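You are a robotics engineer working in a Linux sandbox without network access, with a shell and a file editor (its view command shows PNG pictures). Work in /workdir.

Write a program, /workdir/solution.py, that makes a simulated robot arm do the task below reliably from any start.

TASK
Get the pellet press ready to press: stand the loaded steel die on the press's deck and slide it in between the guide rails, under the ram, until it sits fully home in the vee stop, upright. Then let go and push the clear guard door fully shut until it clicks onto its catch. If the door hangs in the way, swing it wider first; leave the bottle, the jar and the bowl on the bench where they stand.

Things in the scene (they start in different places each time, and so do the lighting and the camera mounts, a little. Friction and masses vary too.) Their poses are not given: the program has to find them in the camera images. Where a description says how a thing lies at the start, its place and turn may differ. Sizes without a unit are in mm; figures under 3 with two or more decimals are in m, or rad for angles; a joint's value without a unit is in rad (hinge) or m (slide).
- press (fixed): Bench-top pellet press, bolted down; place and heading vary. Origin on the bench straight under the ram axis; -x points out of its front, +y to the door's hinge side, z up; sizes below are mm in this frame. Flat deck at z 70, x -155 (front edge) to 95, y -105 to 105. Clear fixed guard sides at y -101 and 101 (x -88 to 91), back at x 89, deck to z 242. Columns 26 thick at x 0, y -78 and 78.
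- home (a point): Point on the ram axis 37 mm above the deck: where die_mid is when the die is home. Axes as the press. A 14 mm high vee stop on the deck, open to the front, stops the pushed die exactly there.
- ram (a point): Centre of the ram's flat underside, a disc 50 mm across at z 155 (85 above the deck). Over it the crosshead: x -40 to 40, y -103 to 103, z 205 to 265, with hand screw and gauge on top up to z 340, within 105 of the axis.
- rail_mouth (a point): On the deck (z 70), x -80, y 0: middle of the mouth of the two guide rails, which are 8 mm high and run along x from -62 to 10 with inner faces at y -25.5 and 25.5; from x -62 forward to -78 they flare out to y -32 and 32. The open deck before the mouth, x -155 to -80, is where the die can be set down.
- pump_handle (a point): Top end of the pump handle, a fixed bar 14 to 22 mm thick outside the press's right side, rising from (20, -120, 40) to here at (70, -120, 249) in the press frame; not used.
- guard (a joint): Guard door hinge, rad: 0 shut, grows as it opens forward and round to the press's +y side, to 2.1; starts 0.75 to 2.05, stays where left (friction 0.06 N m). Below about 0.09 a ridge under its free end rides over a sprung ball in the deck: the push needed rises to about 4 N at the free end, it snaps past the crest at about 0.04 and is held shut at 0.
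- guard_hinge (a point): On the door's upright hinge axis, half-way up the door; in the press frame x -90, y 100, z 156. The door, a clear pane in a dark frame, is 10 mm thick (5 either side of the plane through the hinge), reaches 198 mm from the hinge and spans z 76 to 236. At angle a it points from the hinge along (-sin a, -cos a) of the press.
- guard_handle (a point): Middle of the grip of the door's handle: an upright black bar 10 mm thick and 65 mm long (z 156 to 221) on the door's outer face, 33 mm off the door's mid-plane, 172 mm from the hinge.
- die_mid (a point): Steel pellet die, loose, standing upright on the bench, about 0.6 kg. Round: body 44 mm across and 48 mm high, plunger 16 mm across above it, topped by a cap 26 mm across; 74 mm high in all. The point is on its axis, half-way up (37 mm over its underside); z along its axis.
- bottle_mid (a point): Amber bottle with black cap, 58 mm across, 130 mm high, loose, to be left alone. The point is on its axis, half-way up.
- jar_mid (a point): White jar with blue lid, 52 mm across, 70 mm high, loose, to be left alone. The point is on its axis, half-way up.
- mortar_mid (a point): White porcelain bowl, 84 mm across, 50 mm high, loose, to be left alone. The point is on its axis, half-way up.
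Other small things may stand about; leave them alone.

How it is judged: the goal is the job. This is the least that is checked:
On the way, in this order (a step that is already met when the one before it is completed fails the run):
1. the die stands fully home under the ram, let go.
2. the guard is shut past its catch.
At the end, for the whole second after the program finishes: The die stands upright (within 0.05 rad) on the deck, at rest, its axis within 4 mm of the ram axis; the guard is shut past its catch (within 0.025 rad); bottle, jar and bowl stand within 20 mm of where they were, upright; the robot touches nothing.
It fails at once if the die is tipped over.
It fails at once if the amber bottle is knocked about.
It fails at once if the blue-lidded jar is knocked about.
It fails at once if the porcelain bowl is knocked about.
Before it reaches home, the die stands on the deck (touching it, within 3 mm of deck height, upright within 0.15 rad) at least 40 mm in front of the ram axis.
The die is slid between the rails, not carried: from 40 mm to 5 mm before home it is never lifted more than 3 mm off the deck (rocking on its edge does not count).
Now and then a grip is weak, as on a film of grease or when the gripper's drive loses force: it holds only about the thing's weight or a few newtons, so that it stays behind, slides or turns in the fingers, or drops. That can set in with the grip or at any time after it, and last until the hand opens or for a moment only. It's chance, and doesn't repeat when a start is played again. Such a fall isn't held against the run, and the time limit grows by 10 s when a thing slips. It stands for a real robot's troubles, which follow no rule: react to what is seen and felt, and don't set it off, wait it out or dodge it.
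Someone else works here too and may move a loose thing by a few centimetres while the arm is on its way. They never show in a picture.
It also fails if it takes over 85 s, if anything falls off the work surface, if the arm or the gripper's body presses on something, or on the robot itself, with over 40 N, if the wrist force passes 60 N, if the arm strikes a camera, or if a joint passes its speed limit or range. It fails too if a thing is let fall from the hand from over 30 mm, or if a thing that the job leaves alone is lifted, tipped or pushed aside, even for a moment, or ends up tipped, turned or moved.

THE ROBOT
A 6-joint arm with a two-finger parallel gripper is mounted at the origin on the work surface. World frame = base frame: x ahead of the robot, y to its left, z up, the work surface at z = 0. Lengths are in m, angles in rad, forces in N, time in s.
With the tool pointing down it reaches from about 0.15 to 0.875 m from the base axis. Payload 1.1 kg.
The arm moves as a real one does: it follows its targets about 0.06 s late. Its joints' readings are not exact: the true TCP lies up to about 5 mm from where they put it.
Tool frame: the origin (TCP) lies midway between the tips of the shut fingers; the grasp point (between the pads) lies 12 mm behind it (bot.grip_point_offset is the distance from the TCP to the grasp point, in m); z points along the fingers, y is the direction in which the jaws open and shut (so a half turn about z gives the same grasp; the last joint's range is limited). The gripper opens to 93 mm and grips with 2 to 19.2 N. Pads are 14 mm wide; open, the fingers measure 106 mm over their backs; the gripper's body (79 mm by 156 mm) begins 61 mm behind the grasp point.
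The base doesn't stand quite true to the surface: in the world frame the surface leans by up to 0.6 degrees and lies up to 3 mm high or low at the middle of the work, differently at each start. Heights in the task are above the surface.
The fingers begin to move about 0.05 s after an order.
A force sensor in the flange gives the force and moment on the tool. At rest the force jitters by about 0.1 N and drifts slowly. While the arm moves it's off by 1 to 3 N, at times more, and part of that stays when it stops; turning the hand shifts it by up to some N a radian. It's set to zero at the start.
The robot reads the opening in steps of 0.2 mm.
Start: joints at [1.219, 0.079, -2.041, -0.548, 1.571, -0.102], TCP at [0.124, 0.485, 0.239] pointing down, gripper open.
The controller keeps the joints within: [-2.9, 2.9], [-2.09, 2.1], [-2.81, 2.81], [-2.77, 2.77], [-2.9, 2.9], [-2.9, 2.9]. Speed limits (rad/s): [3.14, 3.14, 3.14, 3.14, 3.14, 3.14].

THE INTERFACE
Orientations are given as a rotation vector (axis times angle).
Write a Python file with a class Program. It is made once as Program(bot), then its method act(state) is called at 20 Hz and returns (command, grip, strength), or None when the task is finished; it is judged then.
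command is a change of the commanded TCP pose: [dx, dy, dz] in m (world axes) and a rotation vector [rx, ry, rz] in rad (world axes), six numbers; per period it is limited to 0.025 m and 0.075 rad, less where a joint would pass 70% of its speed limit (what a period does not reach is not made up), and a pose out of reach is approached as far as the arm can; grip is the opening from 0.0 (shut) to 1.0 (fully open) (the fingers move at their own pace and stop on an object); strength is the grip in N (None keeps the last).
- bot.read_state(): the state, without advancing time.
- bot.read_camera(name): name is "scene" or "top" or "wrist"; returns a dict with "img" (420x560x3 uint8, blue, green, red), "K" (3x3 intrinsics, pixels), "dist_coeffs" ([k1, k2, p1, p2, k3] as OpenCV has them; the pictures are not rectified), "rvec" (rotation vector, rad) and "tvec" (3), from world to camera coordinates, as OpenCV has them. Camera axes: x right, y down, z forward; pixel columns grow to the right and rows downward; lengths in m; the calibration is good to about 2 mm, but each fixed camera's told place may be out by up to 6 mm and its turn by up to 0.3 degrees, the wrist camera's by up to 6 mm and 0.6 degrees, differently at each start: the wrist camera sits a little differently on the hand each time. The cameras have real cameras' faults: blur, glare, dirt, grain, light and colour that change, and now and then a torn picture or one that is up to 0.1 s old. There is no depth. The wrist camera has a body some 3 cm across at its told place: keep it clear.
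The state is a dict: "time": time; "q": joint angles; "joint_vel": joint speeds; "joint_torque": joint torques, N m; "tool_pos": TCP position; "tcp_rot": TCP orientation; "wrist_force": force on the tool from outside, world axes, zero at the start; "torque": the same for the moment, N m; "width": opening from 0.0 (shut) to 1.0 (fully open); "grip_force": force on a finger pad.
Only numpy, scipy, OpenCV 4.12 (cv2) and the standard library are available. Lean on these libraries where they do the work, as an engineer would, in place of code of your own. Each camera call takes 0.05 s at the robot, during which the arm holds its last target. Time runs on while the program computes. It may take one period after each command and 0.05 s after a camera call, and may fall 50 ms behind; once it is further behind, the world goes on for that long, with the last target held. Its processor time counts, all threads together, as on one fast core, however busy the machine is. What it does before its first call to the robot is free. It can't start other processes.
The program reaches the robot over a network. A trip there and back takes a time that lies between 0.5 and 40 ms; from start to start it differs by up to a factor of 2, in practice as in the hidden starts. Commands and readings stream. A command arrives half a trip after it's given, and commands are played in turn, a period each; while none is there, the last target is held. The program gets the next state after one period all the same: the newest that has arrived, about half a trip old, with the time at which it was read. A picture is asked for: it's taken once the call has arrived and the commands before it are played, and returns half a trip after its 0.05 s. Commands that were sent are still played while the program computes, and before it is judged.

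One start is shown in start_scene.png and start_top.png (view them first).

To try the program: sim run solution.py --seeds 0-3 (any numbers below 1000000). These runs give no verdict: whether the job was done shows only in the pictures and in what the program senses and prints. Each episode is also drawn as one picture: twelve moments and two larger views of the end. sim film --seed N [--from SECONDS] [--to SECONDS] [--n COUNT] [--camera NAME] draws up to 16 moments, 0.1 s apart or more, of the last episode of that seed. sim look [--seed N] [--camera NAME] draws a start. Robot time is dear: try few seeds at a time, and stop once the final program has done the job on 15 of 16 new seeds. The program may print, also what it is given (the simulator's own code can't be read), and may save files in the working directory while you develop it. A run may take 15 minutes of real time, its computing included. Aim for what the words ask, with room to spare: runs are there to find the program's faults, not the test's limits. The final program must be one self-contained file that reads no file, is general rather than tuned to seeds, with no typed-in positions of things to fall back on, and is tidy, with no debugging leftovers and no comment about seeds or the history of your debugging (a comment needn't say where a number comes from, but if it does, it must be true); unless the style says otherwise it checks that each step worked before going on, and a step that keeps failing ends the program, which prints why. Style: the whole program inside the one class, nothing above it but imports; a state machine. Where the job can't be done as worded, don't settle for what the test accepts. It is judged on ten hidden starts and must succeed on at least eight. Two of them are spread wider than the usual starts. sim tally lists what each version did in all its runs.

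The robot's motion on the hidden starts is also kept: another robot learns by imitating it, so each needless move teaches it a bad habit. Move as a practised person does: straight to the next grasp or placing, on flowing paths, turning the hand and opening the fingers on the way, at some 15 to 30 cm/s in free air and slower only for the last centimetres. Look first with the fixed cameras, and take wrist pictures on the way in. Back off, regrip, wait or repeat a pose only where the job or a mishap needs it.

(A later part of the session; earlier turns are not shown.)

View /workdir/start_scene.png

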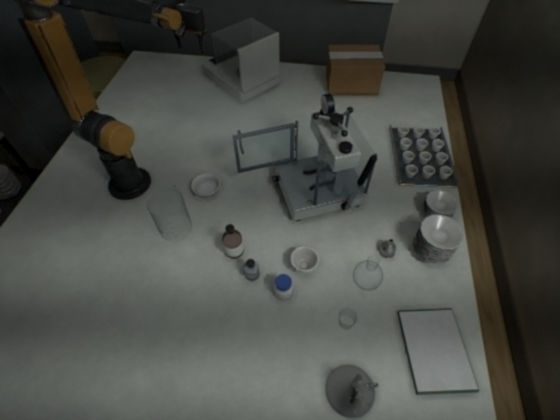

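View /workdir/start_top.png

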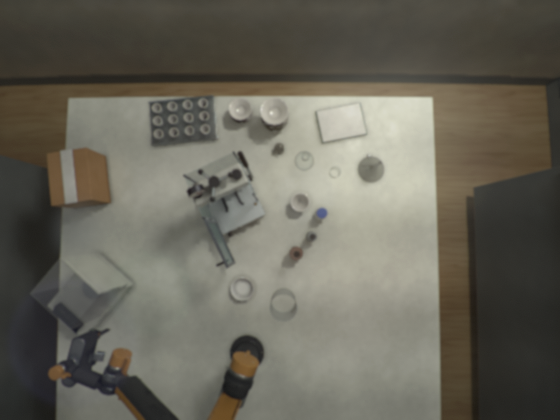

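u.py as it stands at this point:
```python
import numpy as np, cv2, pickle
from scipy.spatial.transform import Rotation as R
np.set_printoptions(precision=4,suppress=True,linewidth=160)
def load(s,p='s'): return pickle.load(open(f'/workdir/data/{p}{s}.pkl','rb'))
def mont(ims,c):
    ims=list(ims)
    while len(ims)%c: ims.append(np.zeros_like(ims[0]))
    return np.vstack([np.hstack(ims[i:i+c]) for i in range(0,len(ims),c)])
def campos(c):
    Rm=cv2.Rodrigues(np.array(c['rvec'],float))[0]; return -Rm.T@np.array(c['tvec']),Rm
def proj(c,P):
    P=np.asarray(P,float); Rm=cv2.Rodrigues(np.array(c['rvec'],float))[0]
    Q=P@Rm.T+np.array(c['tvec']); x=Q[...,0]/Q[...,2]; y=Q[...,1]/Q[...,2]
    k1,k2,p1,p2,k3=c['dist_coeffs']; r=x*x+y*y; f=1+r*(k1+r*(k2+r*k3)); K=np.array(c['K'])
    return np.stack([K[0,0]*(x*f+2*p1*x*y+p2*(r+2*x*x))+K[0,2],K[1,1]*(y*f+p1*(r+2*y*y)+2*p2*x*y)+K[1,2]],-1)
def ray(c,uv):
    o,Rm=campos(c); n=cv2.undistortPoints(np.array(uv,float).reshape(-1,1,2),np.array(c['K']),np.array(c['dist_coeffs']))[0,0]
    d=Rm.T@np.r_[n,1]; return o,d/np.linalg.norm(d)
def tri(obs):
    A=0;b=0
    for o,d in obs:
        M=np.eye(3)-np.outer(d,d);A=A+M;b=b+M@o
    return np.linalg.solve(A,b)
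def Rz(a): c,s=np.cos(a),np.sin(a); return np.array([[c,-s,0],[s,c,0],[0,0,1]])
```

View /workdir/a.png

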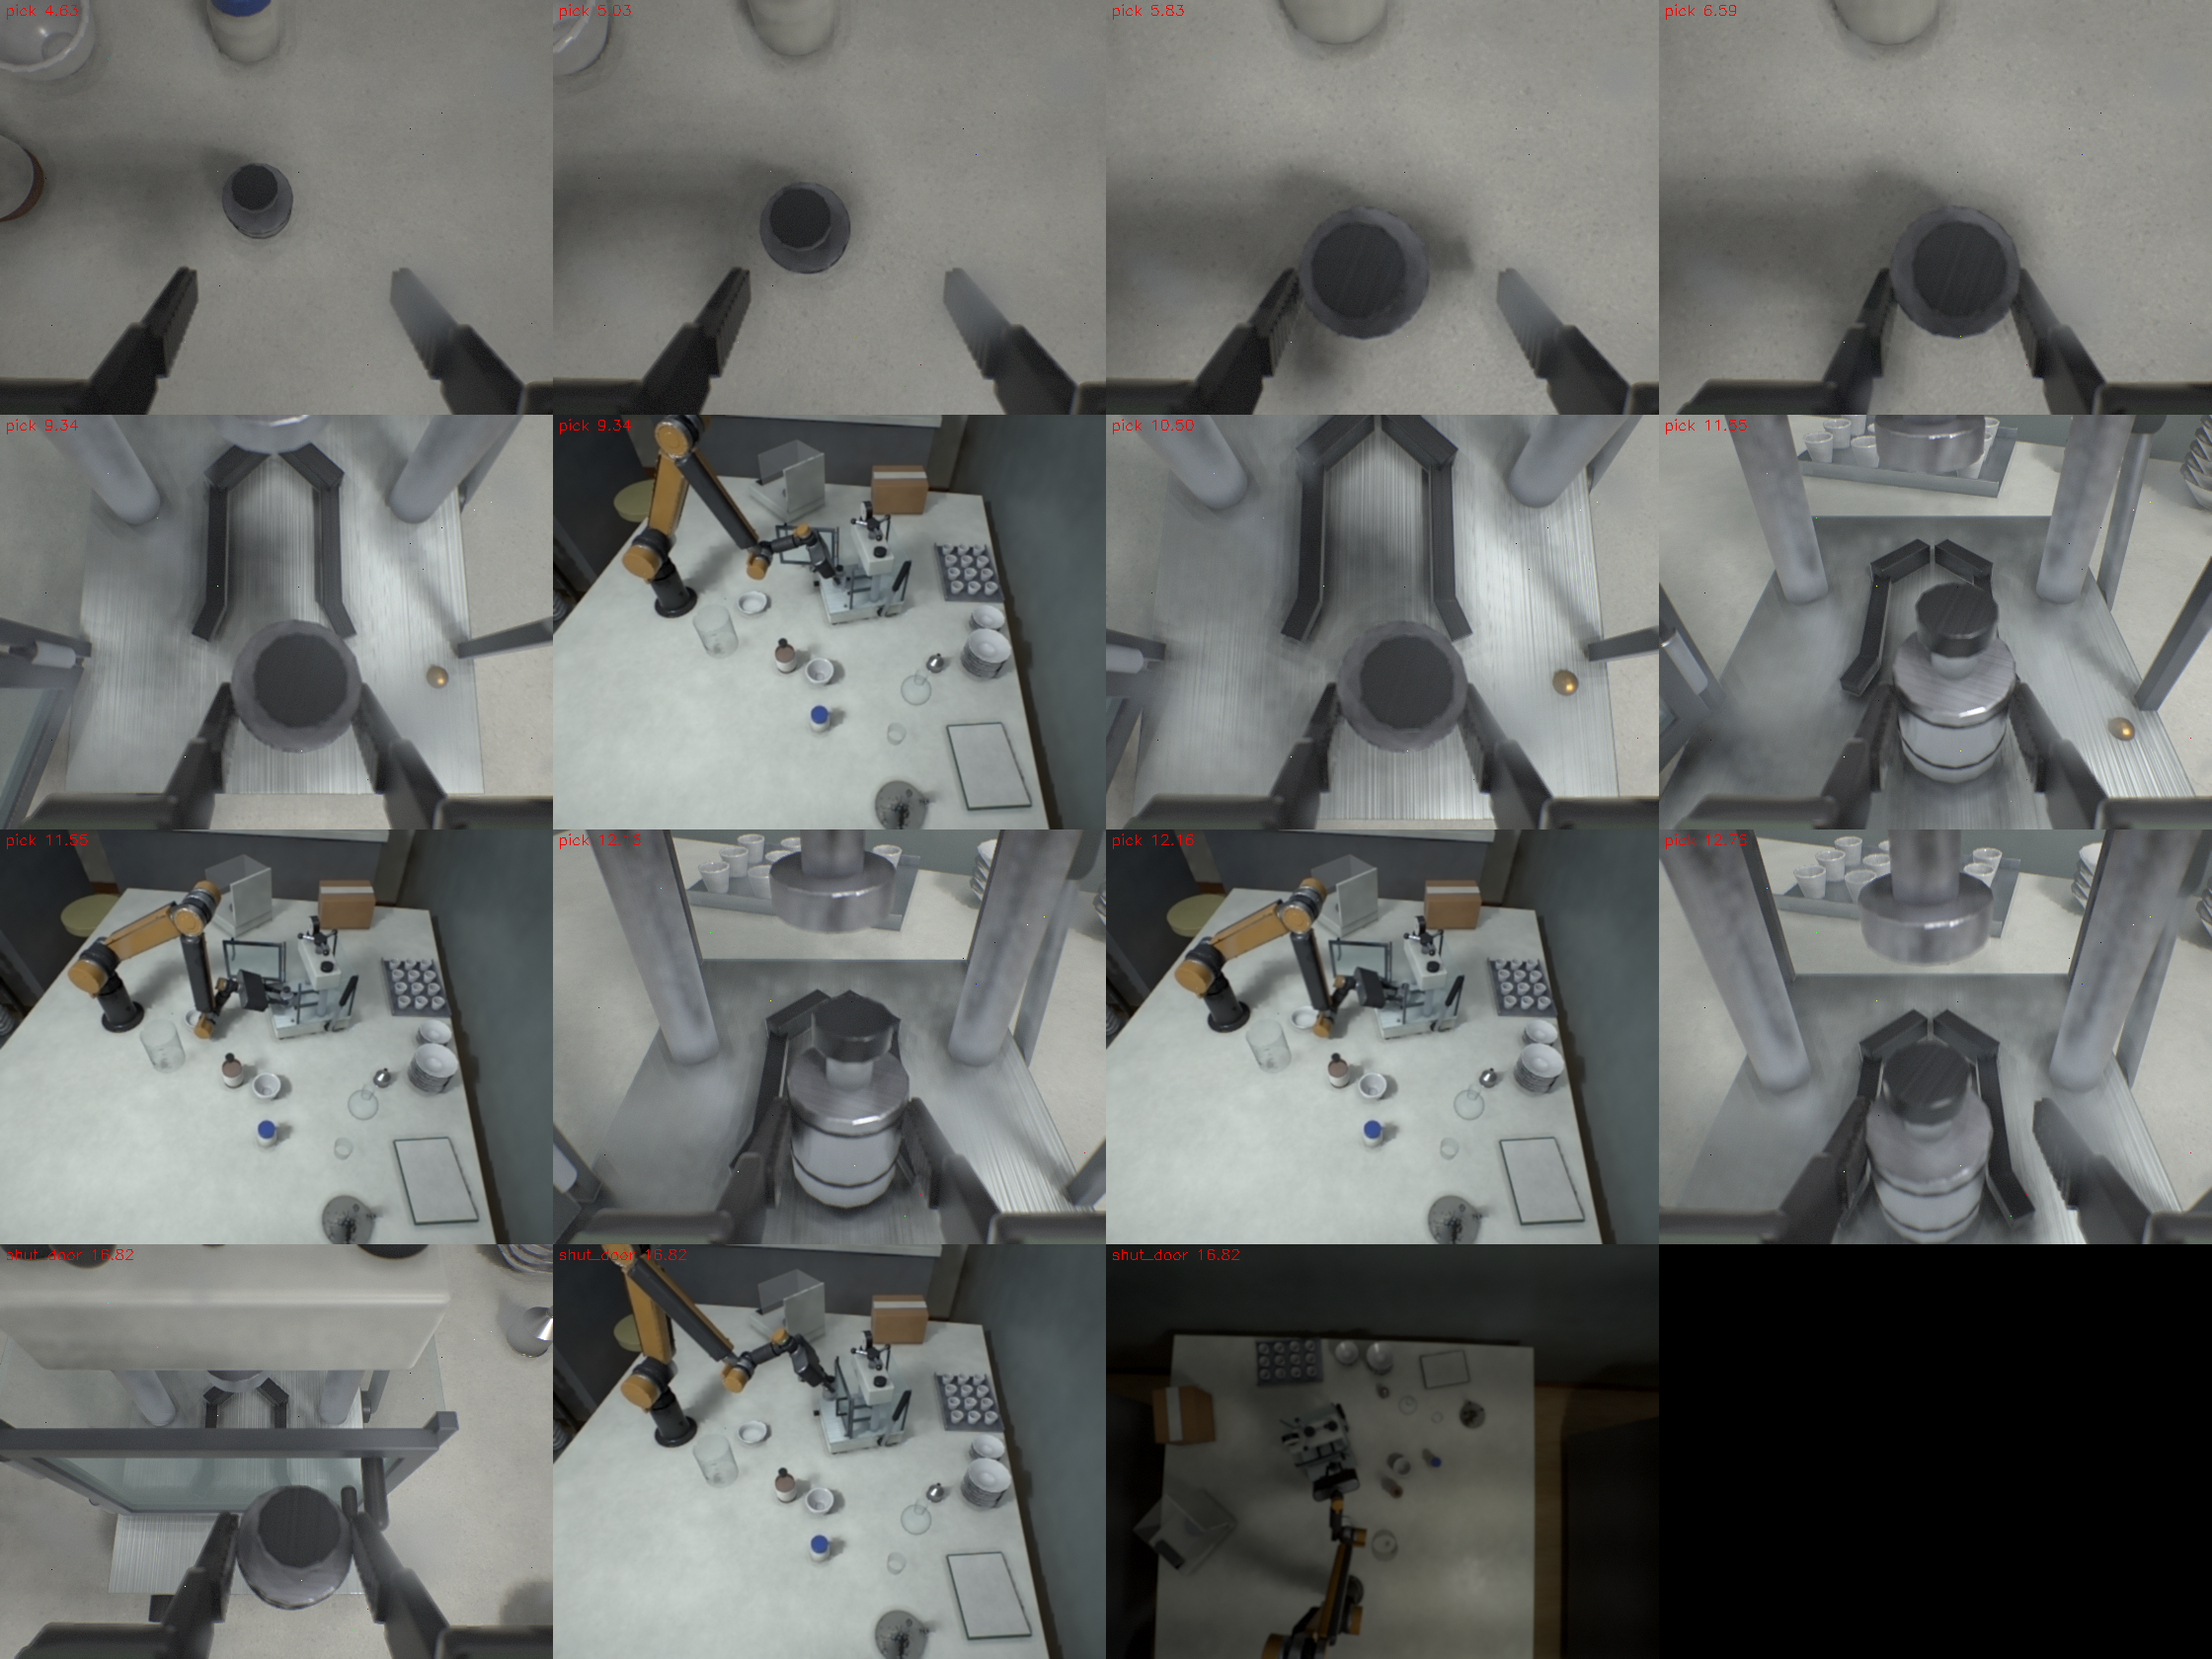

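```bash
cd /workdir; cat > kin.py <<'E'
from u import *
d=load(8,'r'); A=[];b=[]
for l in d['log']:
    s=l['state'];q=s['q'];T=R.from_rotvec(s['tcp_rot']).as_matrix();Z=Rz(q[0]).T
    cols=[[1,0,0],[0,1,0],[0,0,1]]
    for a in (q[1],q[1]-q[2],q[1]-q[2]+q[3]): cols+= [[np.sin(a),0,np.cos(a)],[np.cos(a),0,-np.sin(a)]]
    cols.append(Z@T[:,2]); A.append(np.array(cols,float).T); b.append(Z@s['tool_pos'])
A=np.vstack(A);b=np.hstack(b);x=np.linalg.lstsq(A,b,rcond=None)[0];print(x,np.abs(A@x-b).max())
ims=[]
for k in (7,10,13,16):
    p=d['pics'][k]
    if p['name']=='wrist': p=d['pics'][k+1]
    s=p['after'];q=s['q'];T=R.from_rotvec(s['tcp_rot']).as_matrix();print(p['name'],q)
    D=lambda a:Rz(q[0])@[np.sin(a),0,np.cos(a)]
    w2=s['tool_pos']-x[9]*T[:,2]; w1=w2-x[7]*D(q[1]-q[2]+q[3]); side=Rz(q[0])[:,1]; print(w2,w1)
    pts=[s['tool_pos'],w2,w1]+[w1-side*t for t in (.05,.1,.15)]+[s['tool_pos']+T@[sx*.0395,sy*.078,z] for sx in(-1,1) for sy in (-1,1) for z in (-.073,-.13)]
    uv=proj(p['shot'],pts); o=(uv[1]-[80,70]).astype(int); im=cv2.resize(p['shot']['img'][o[1]:o[1]+170,o[0]:o[0]+170],(680,680),interpolation=2)
    for u_ in (uv-o+.5)*4: cv2.circle(im,tuple(u_.astype(int)),3,(0,0,255),-1)
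    ims.append(im)
cv2.imwrite('a.png',mont(ims,2))
print([p['name'] for p in d['pics']])
for p in d['pics']:
    if p['name']=='wrist':
        o,Rm=campos(p['shot'])
        print(p['state']['time'],p['after']['time'],[1000*R.from_rotvec(p[k]['tcp_rot']).as_matrix().T@(o-p[k]['tool_pos']) for k in ('state','after')])
E
python3 kin.py
python3 -c "
from u import *
d=load(8,'r')
cv2.imwrite('b.png',np.hstack([cv2.resize(d['pics'][k]['shot']['img'][:380,150:420],None,fx=2.6,fy=2.6,interpolation=2) for k in (6,8,9)]))"
```

View /workdir/a.png

View /workdir/b.png

```text
[ 0.      0.0511  0.2402  0.3953 -0.      0.373   0.      0.148   0.      0.2013] 7.771561172376096e-16
scene [-0.0144  0.5279 -2.1949 -1.5664  1.7261 -0.3373]
[0.487  0.0441 0.3005] [0.3515 0.046  0.2409]
scene [-0.0925  1.0531 -2.1293 -2.6484  1.9618 -0.2215]
[0.4066 0.0136 0.1906] [0.3316 0.0205 0.0631]
wrist [-0.1086  0.2423 -2.2533 -1.477   1.8263 -0.3906]
[0.4483 0.0025 0.4037] [0.323  0.0162 0.3261]
Traceback (most recent call last):
  File "/workdir/kin.py", line 17, in <module>
    uv=proj(p['shot'],pts); o=(uv[1]-[80,70]).astype(int); im=cv2.resize(p['shot']['img'][o[1]:o[1]+170,o[0]:o[0]+170],(680,680),interpolation=2)
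                                                              ~~~~~~~~~~^^^^^^^^^^^^^^^^^^^^^^^^^^^^^^^^^^^^^^^^^^^^^^^^^^^^^^^^^^^^^^^^^^^^^^^^^
cv2.error: OpenCV(4.12.0) /io/opencv/modules/imgproc/src/resize.cpp:4208: error: (-215:Assertion failed) !ssize.empty() in function 'resize'
```

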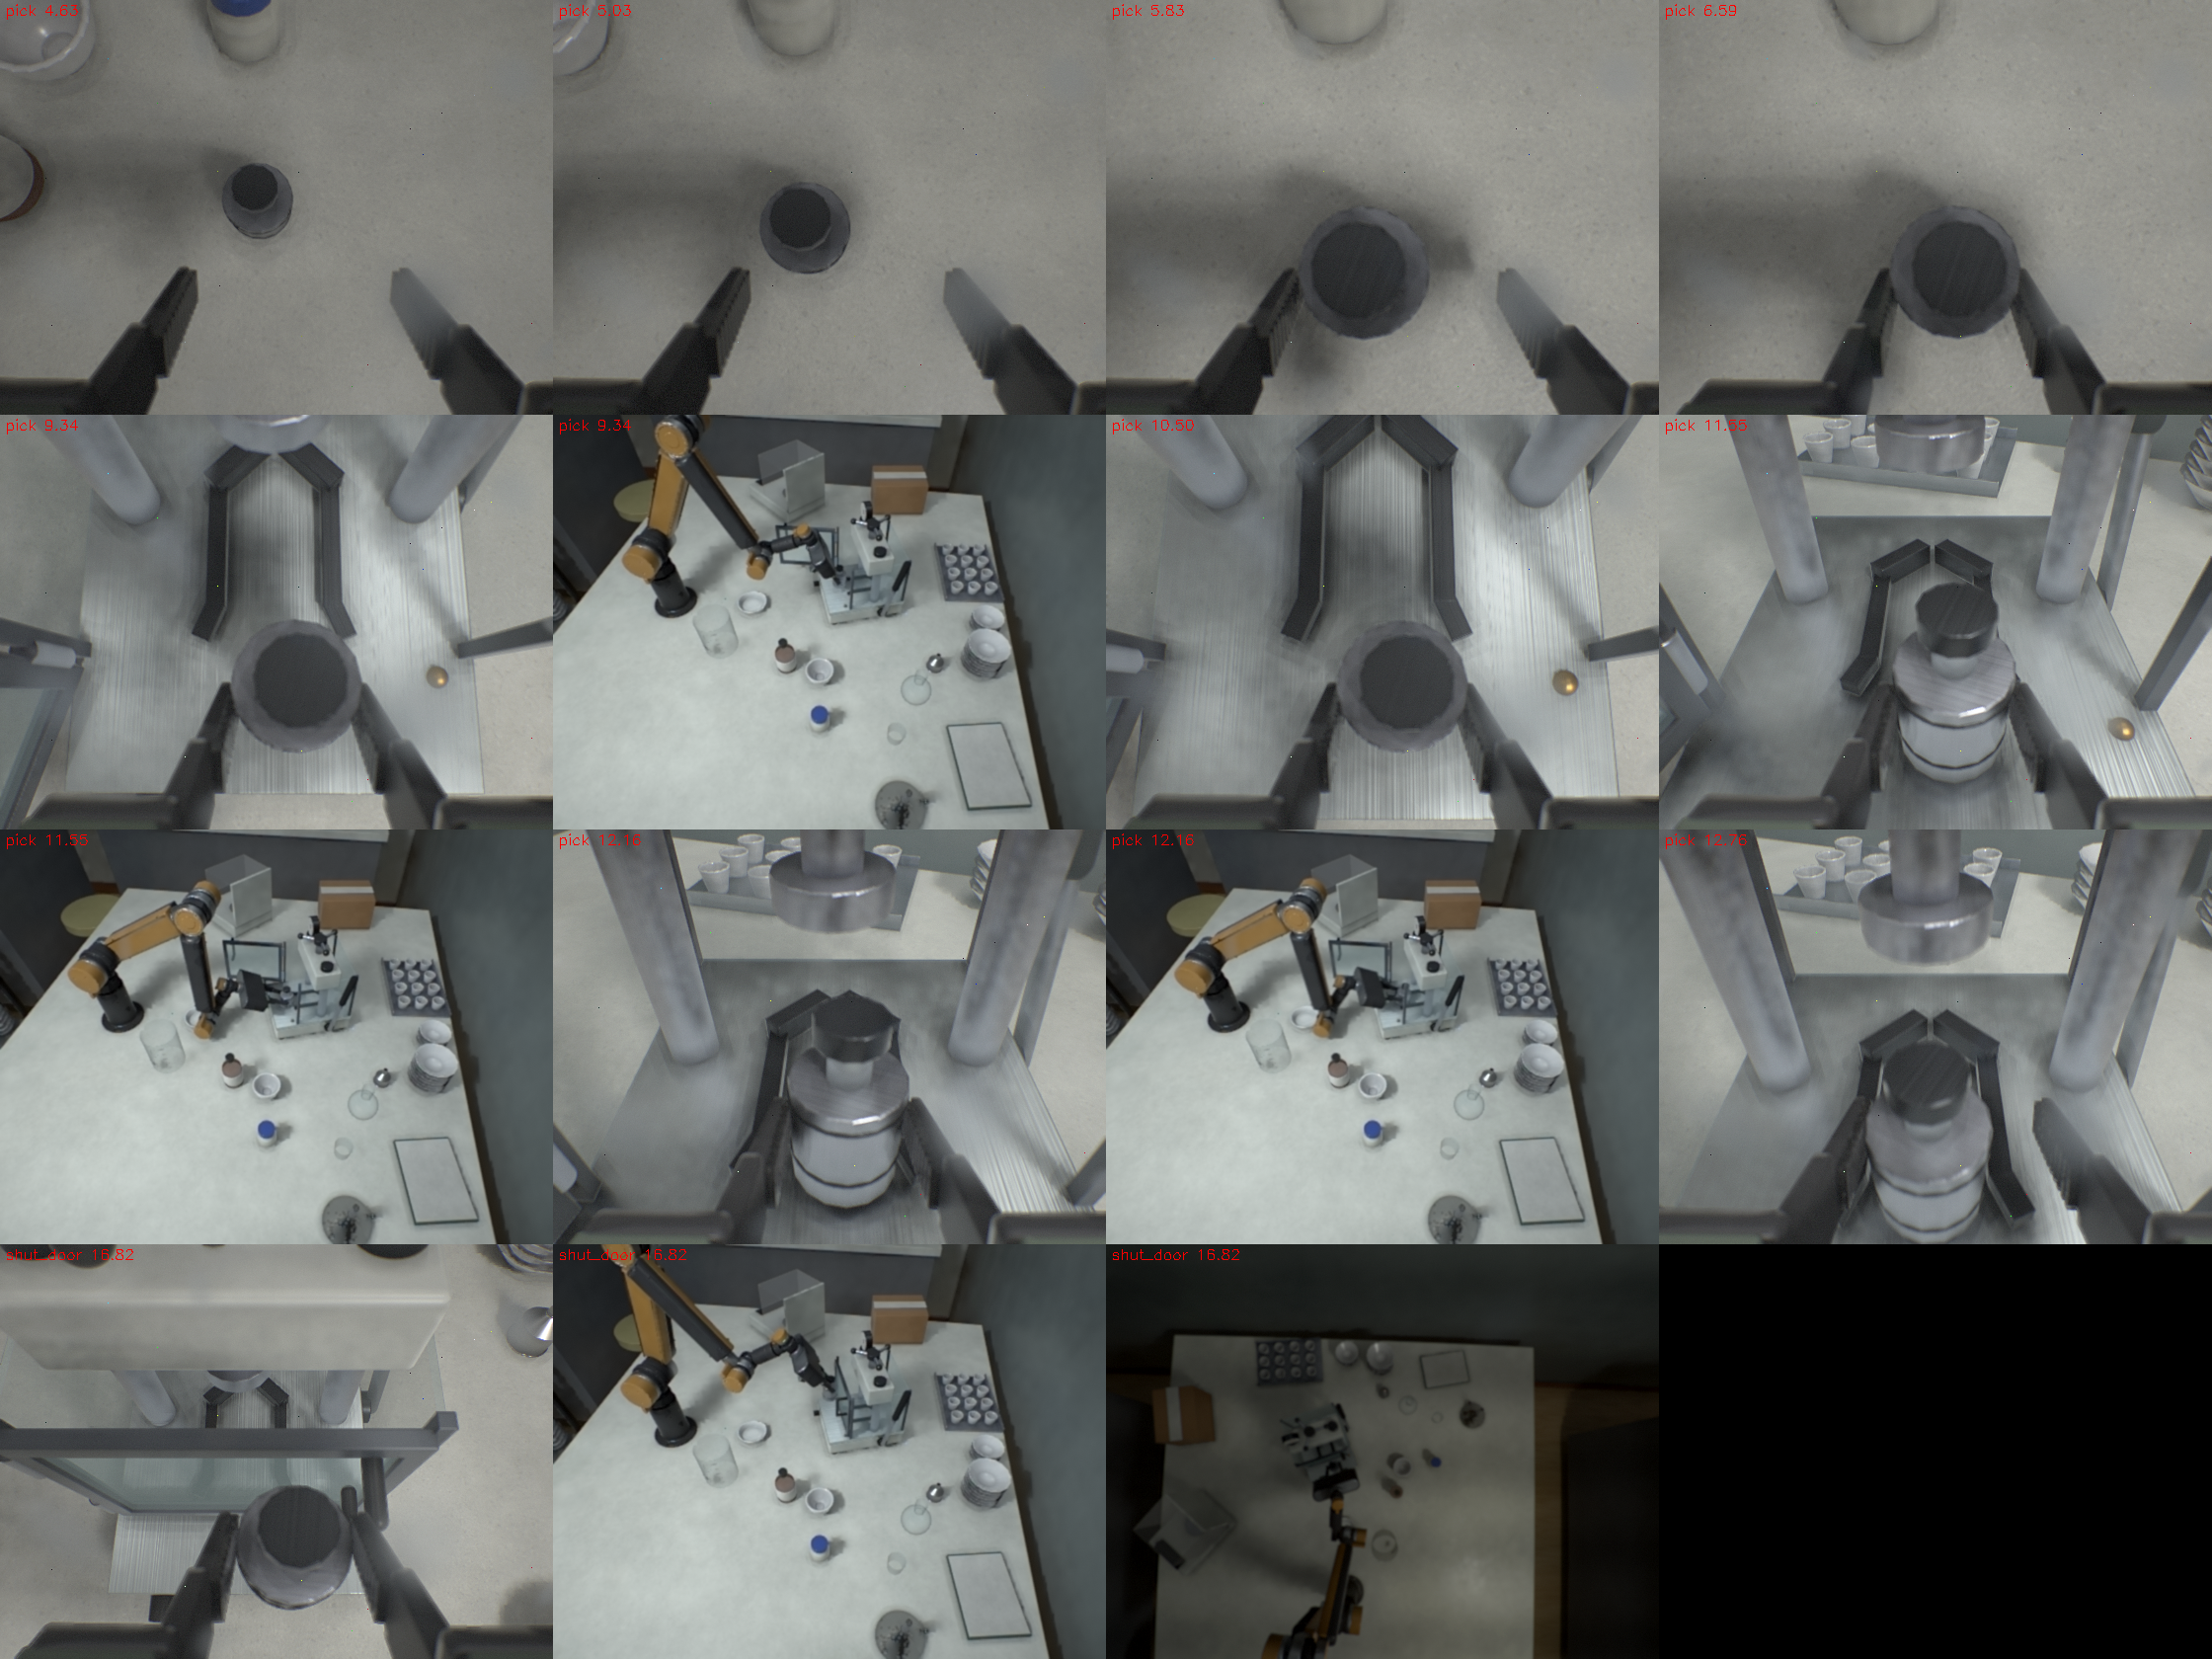

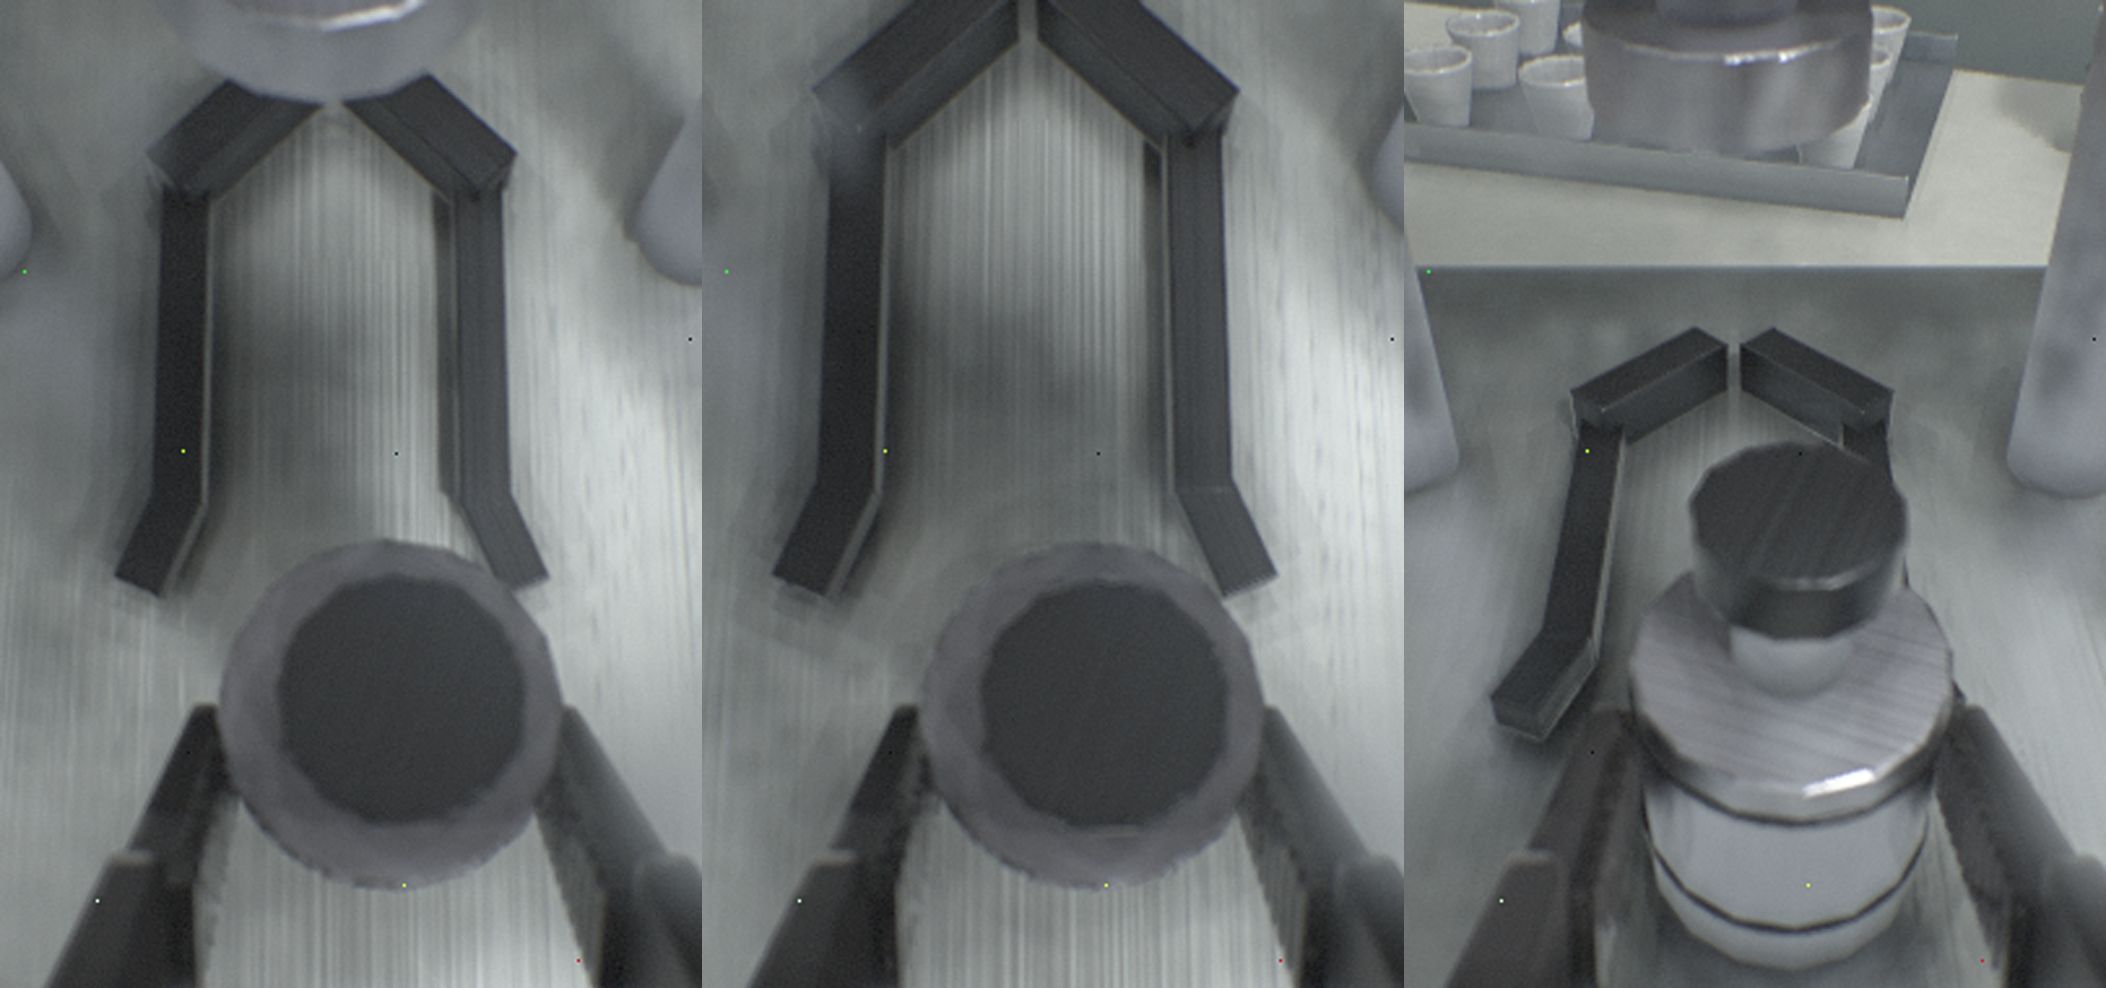

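```bash
cd /workdir; sed -i 's/for k in (7,10,13,16):/for k in (7,10,12,15,16):/; /if p\[.name.\]==.wrist.: p=/d; s/mont(ims,2)/mont(ims,3)/' kin.py; sed -i "s/im=cv2.resize(p\['shot'\]\['img'\]\[o\[1\]:o\[1\]+170,o\[0\]:o\[0\]+170\]/im=cv2.resize(cv2.convertScaleAbs(p['shot']['img'][o[1]:o[1]+170,o[0]:o[0]+170],alpha=1.6 if k<16 else 3.5)/" kin.py; python3 kin.py
```

View /workdir/a.png

```bash
cd /workdir; sim film --seed 8 --from 11.4 --to 12.4 --n 2 --camera top
```

```text
[ 0.      0.0511  0.2402  0.3953 -0.      0.373   0.      0.148   0.      0.2013] 7.771561172376096e-16
scene [-0.0144  0.5279 -2.1949 -1.5664  1.7261 -0.3373]
[0.487  0.0441 0.3005] [0.3515 0.046  0.2409]
scene [-0.0925  1.0531 -2.1293 -2.6484  1.9618 -0.2215]
[0.4066 0.0136 0.1906] [0.3316 0.0205 0.0631]
scene [-0.0504  1.0531 -2.0271 -2.5579  1.9391 -0.2001]
[0.4422 0.0288 0.1918] [0.3684 0.0326 0.0635]
scene [-0.1086  0.2424 -2.2539 -1.4767  1.8267 -0.3909]
[0.4482 0.0025 0.4034] [0.3228 0.0162 0.3259]
top [-0.1086  0.2424 -2.254  -1.4767  1.8268 -0.391 ]
[0.4482 0.0025 0.4034] [0.3228 0.0162 0.3259]
['scene', 'top', 'wrist', 'wrist', 'wrist', 'wrist', 'wrist', 'scene', 'wrist', 'wrist', 'scene', 'wrist', 'scene', 'wrist', 'wrist', 'scene', 'top']
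4.6333 4.6833 [array([  69.254 ,   -7.6137, -141.7478]), array([  69.5579,   -7.3669, -147.575 ])]
5.0333 5.0833 [array([  69.2544,   -7.6132, -141.7477]), array([  69.3322,   -7.5509, -143.3863])]
5.8333 5.8917 [array([  69.3071,   -7.58  , -141.7982]), array([  69.0689,   -7.7605, -141.5614])]
6.5917 6.6417 [array([  69.2543,   -7.6131, -141.7484]), array([  69.2386,   -7.6205, -141.7152])]
9.3417 9.3917 [array([  69.2545,   -7.6125, -141.7487]), array([  68.4402,   -7.1185, -142.5852])]
10.5 10.55 [array([  69.2551,   -7.6136, -141.7486]), array([  68.9695,   -7.7141, -141.9427])]
11.55 11.6 [array([  69.2549,   -7.6128, -141.7484]), array([  69.1141,   -7.526 , -141.3393])]
12.1583 12.2083 [array([  69.2545,   -7.6125, -141.7482]), array([  67.3186,   -7.1521, -144.8899])]
12.7583 12.8167 [array([  70.2247,   -7.6212, -141.226 ]), array([  64.1747,   -7.3466, -143.7626])]
16.8167 16.8667 [array([  69.255 ,   -7.6131, -141.7485]), array([  69.7832,   -7.633 , -141.8221])]
```

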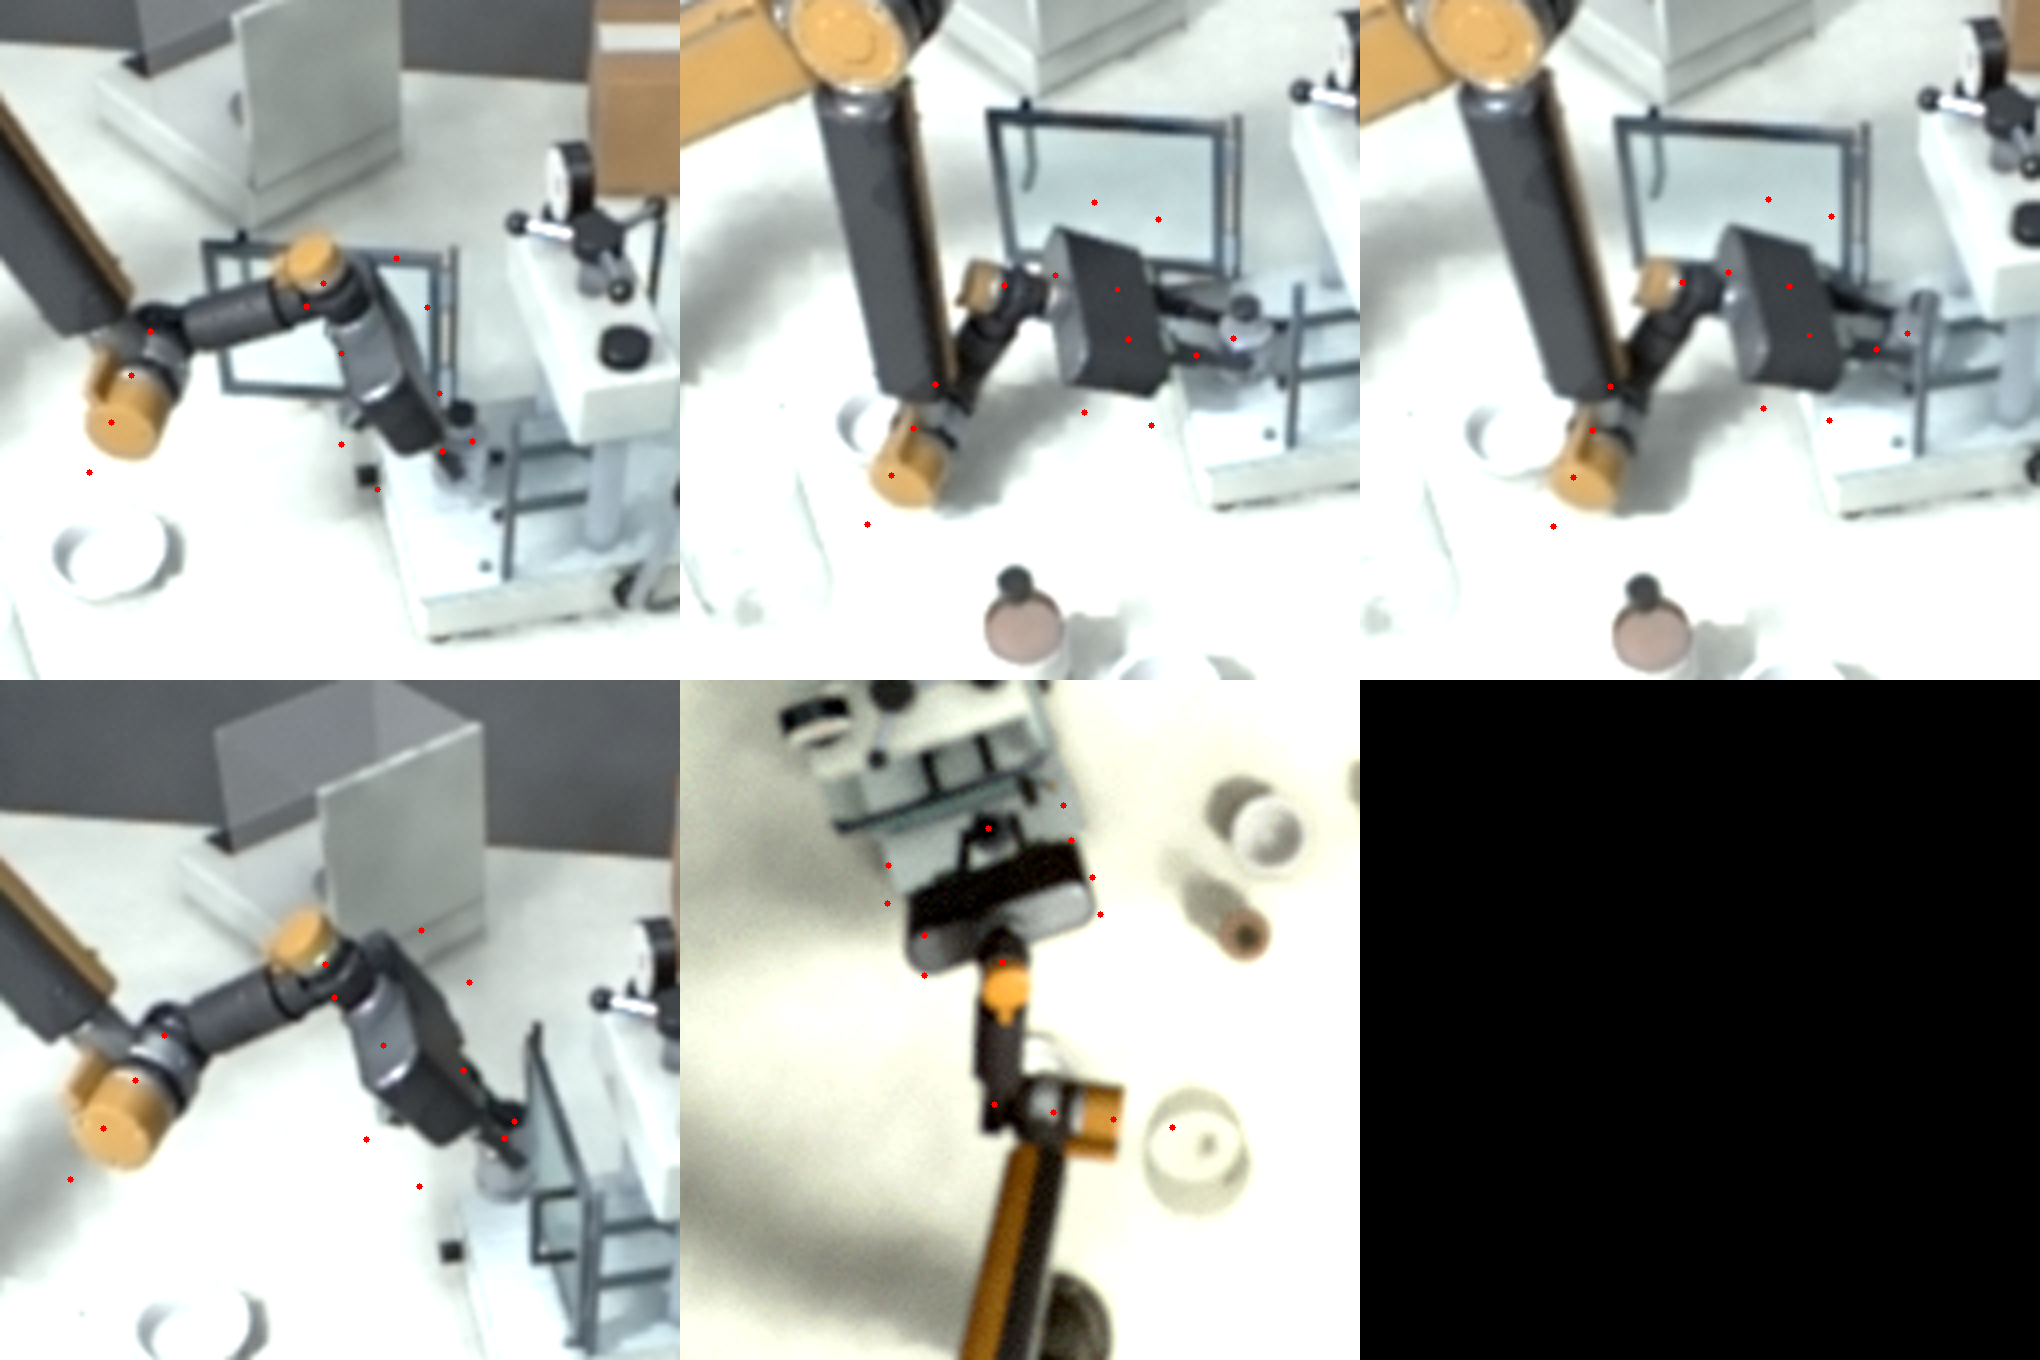

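```text
picture: /workdir/pics/part_0_8.png
```

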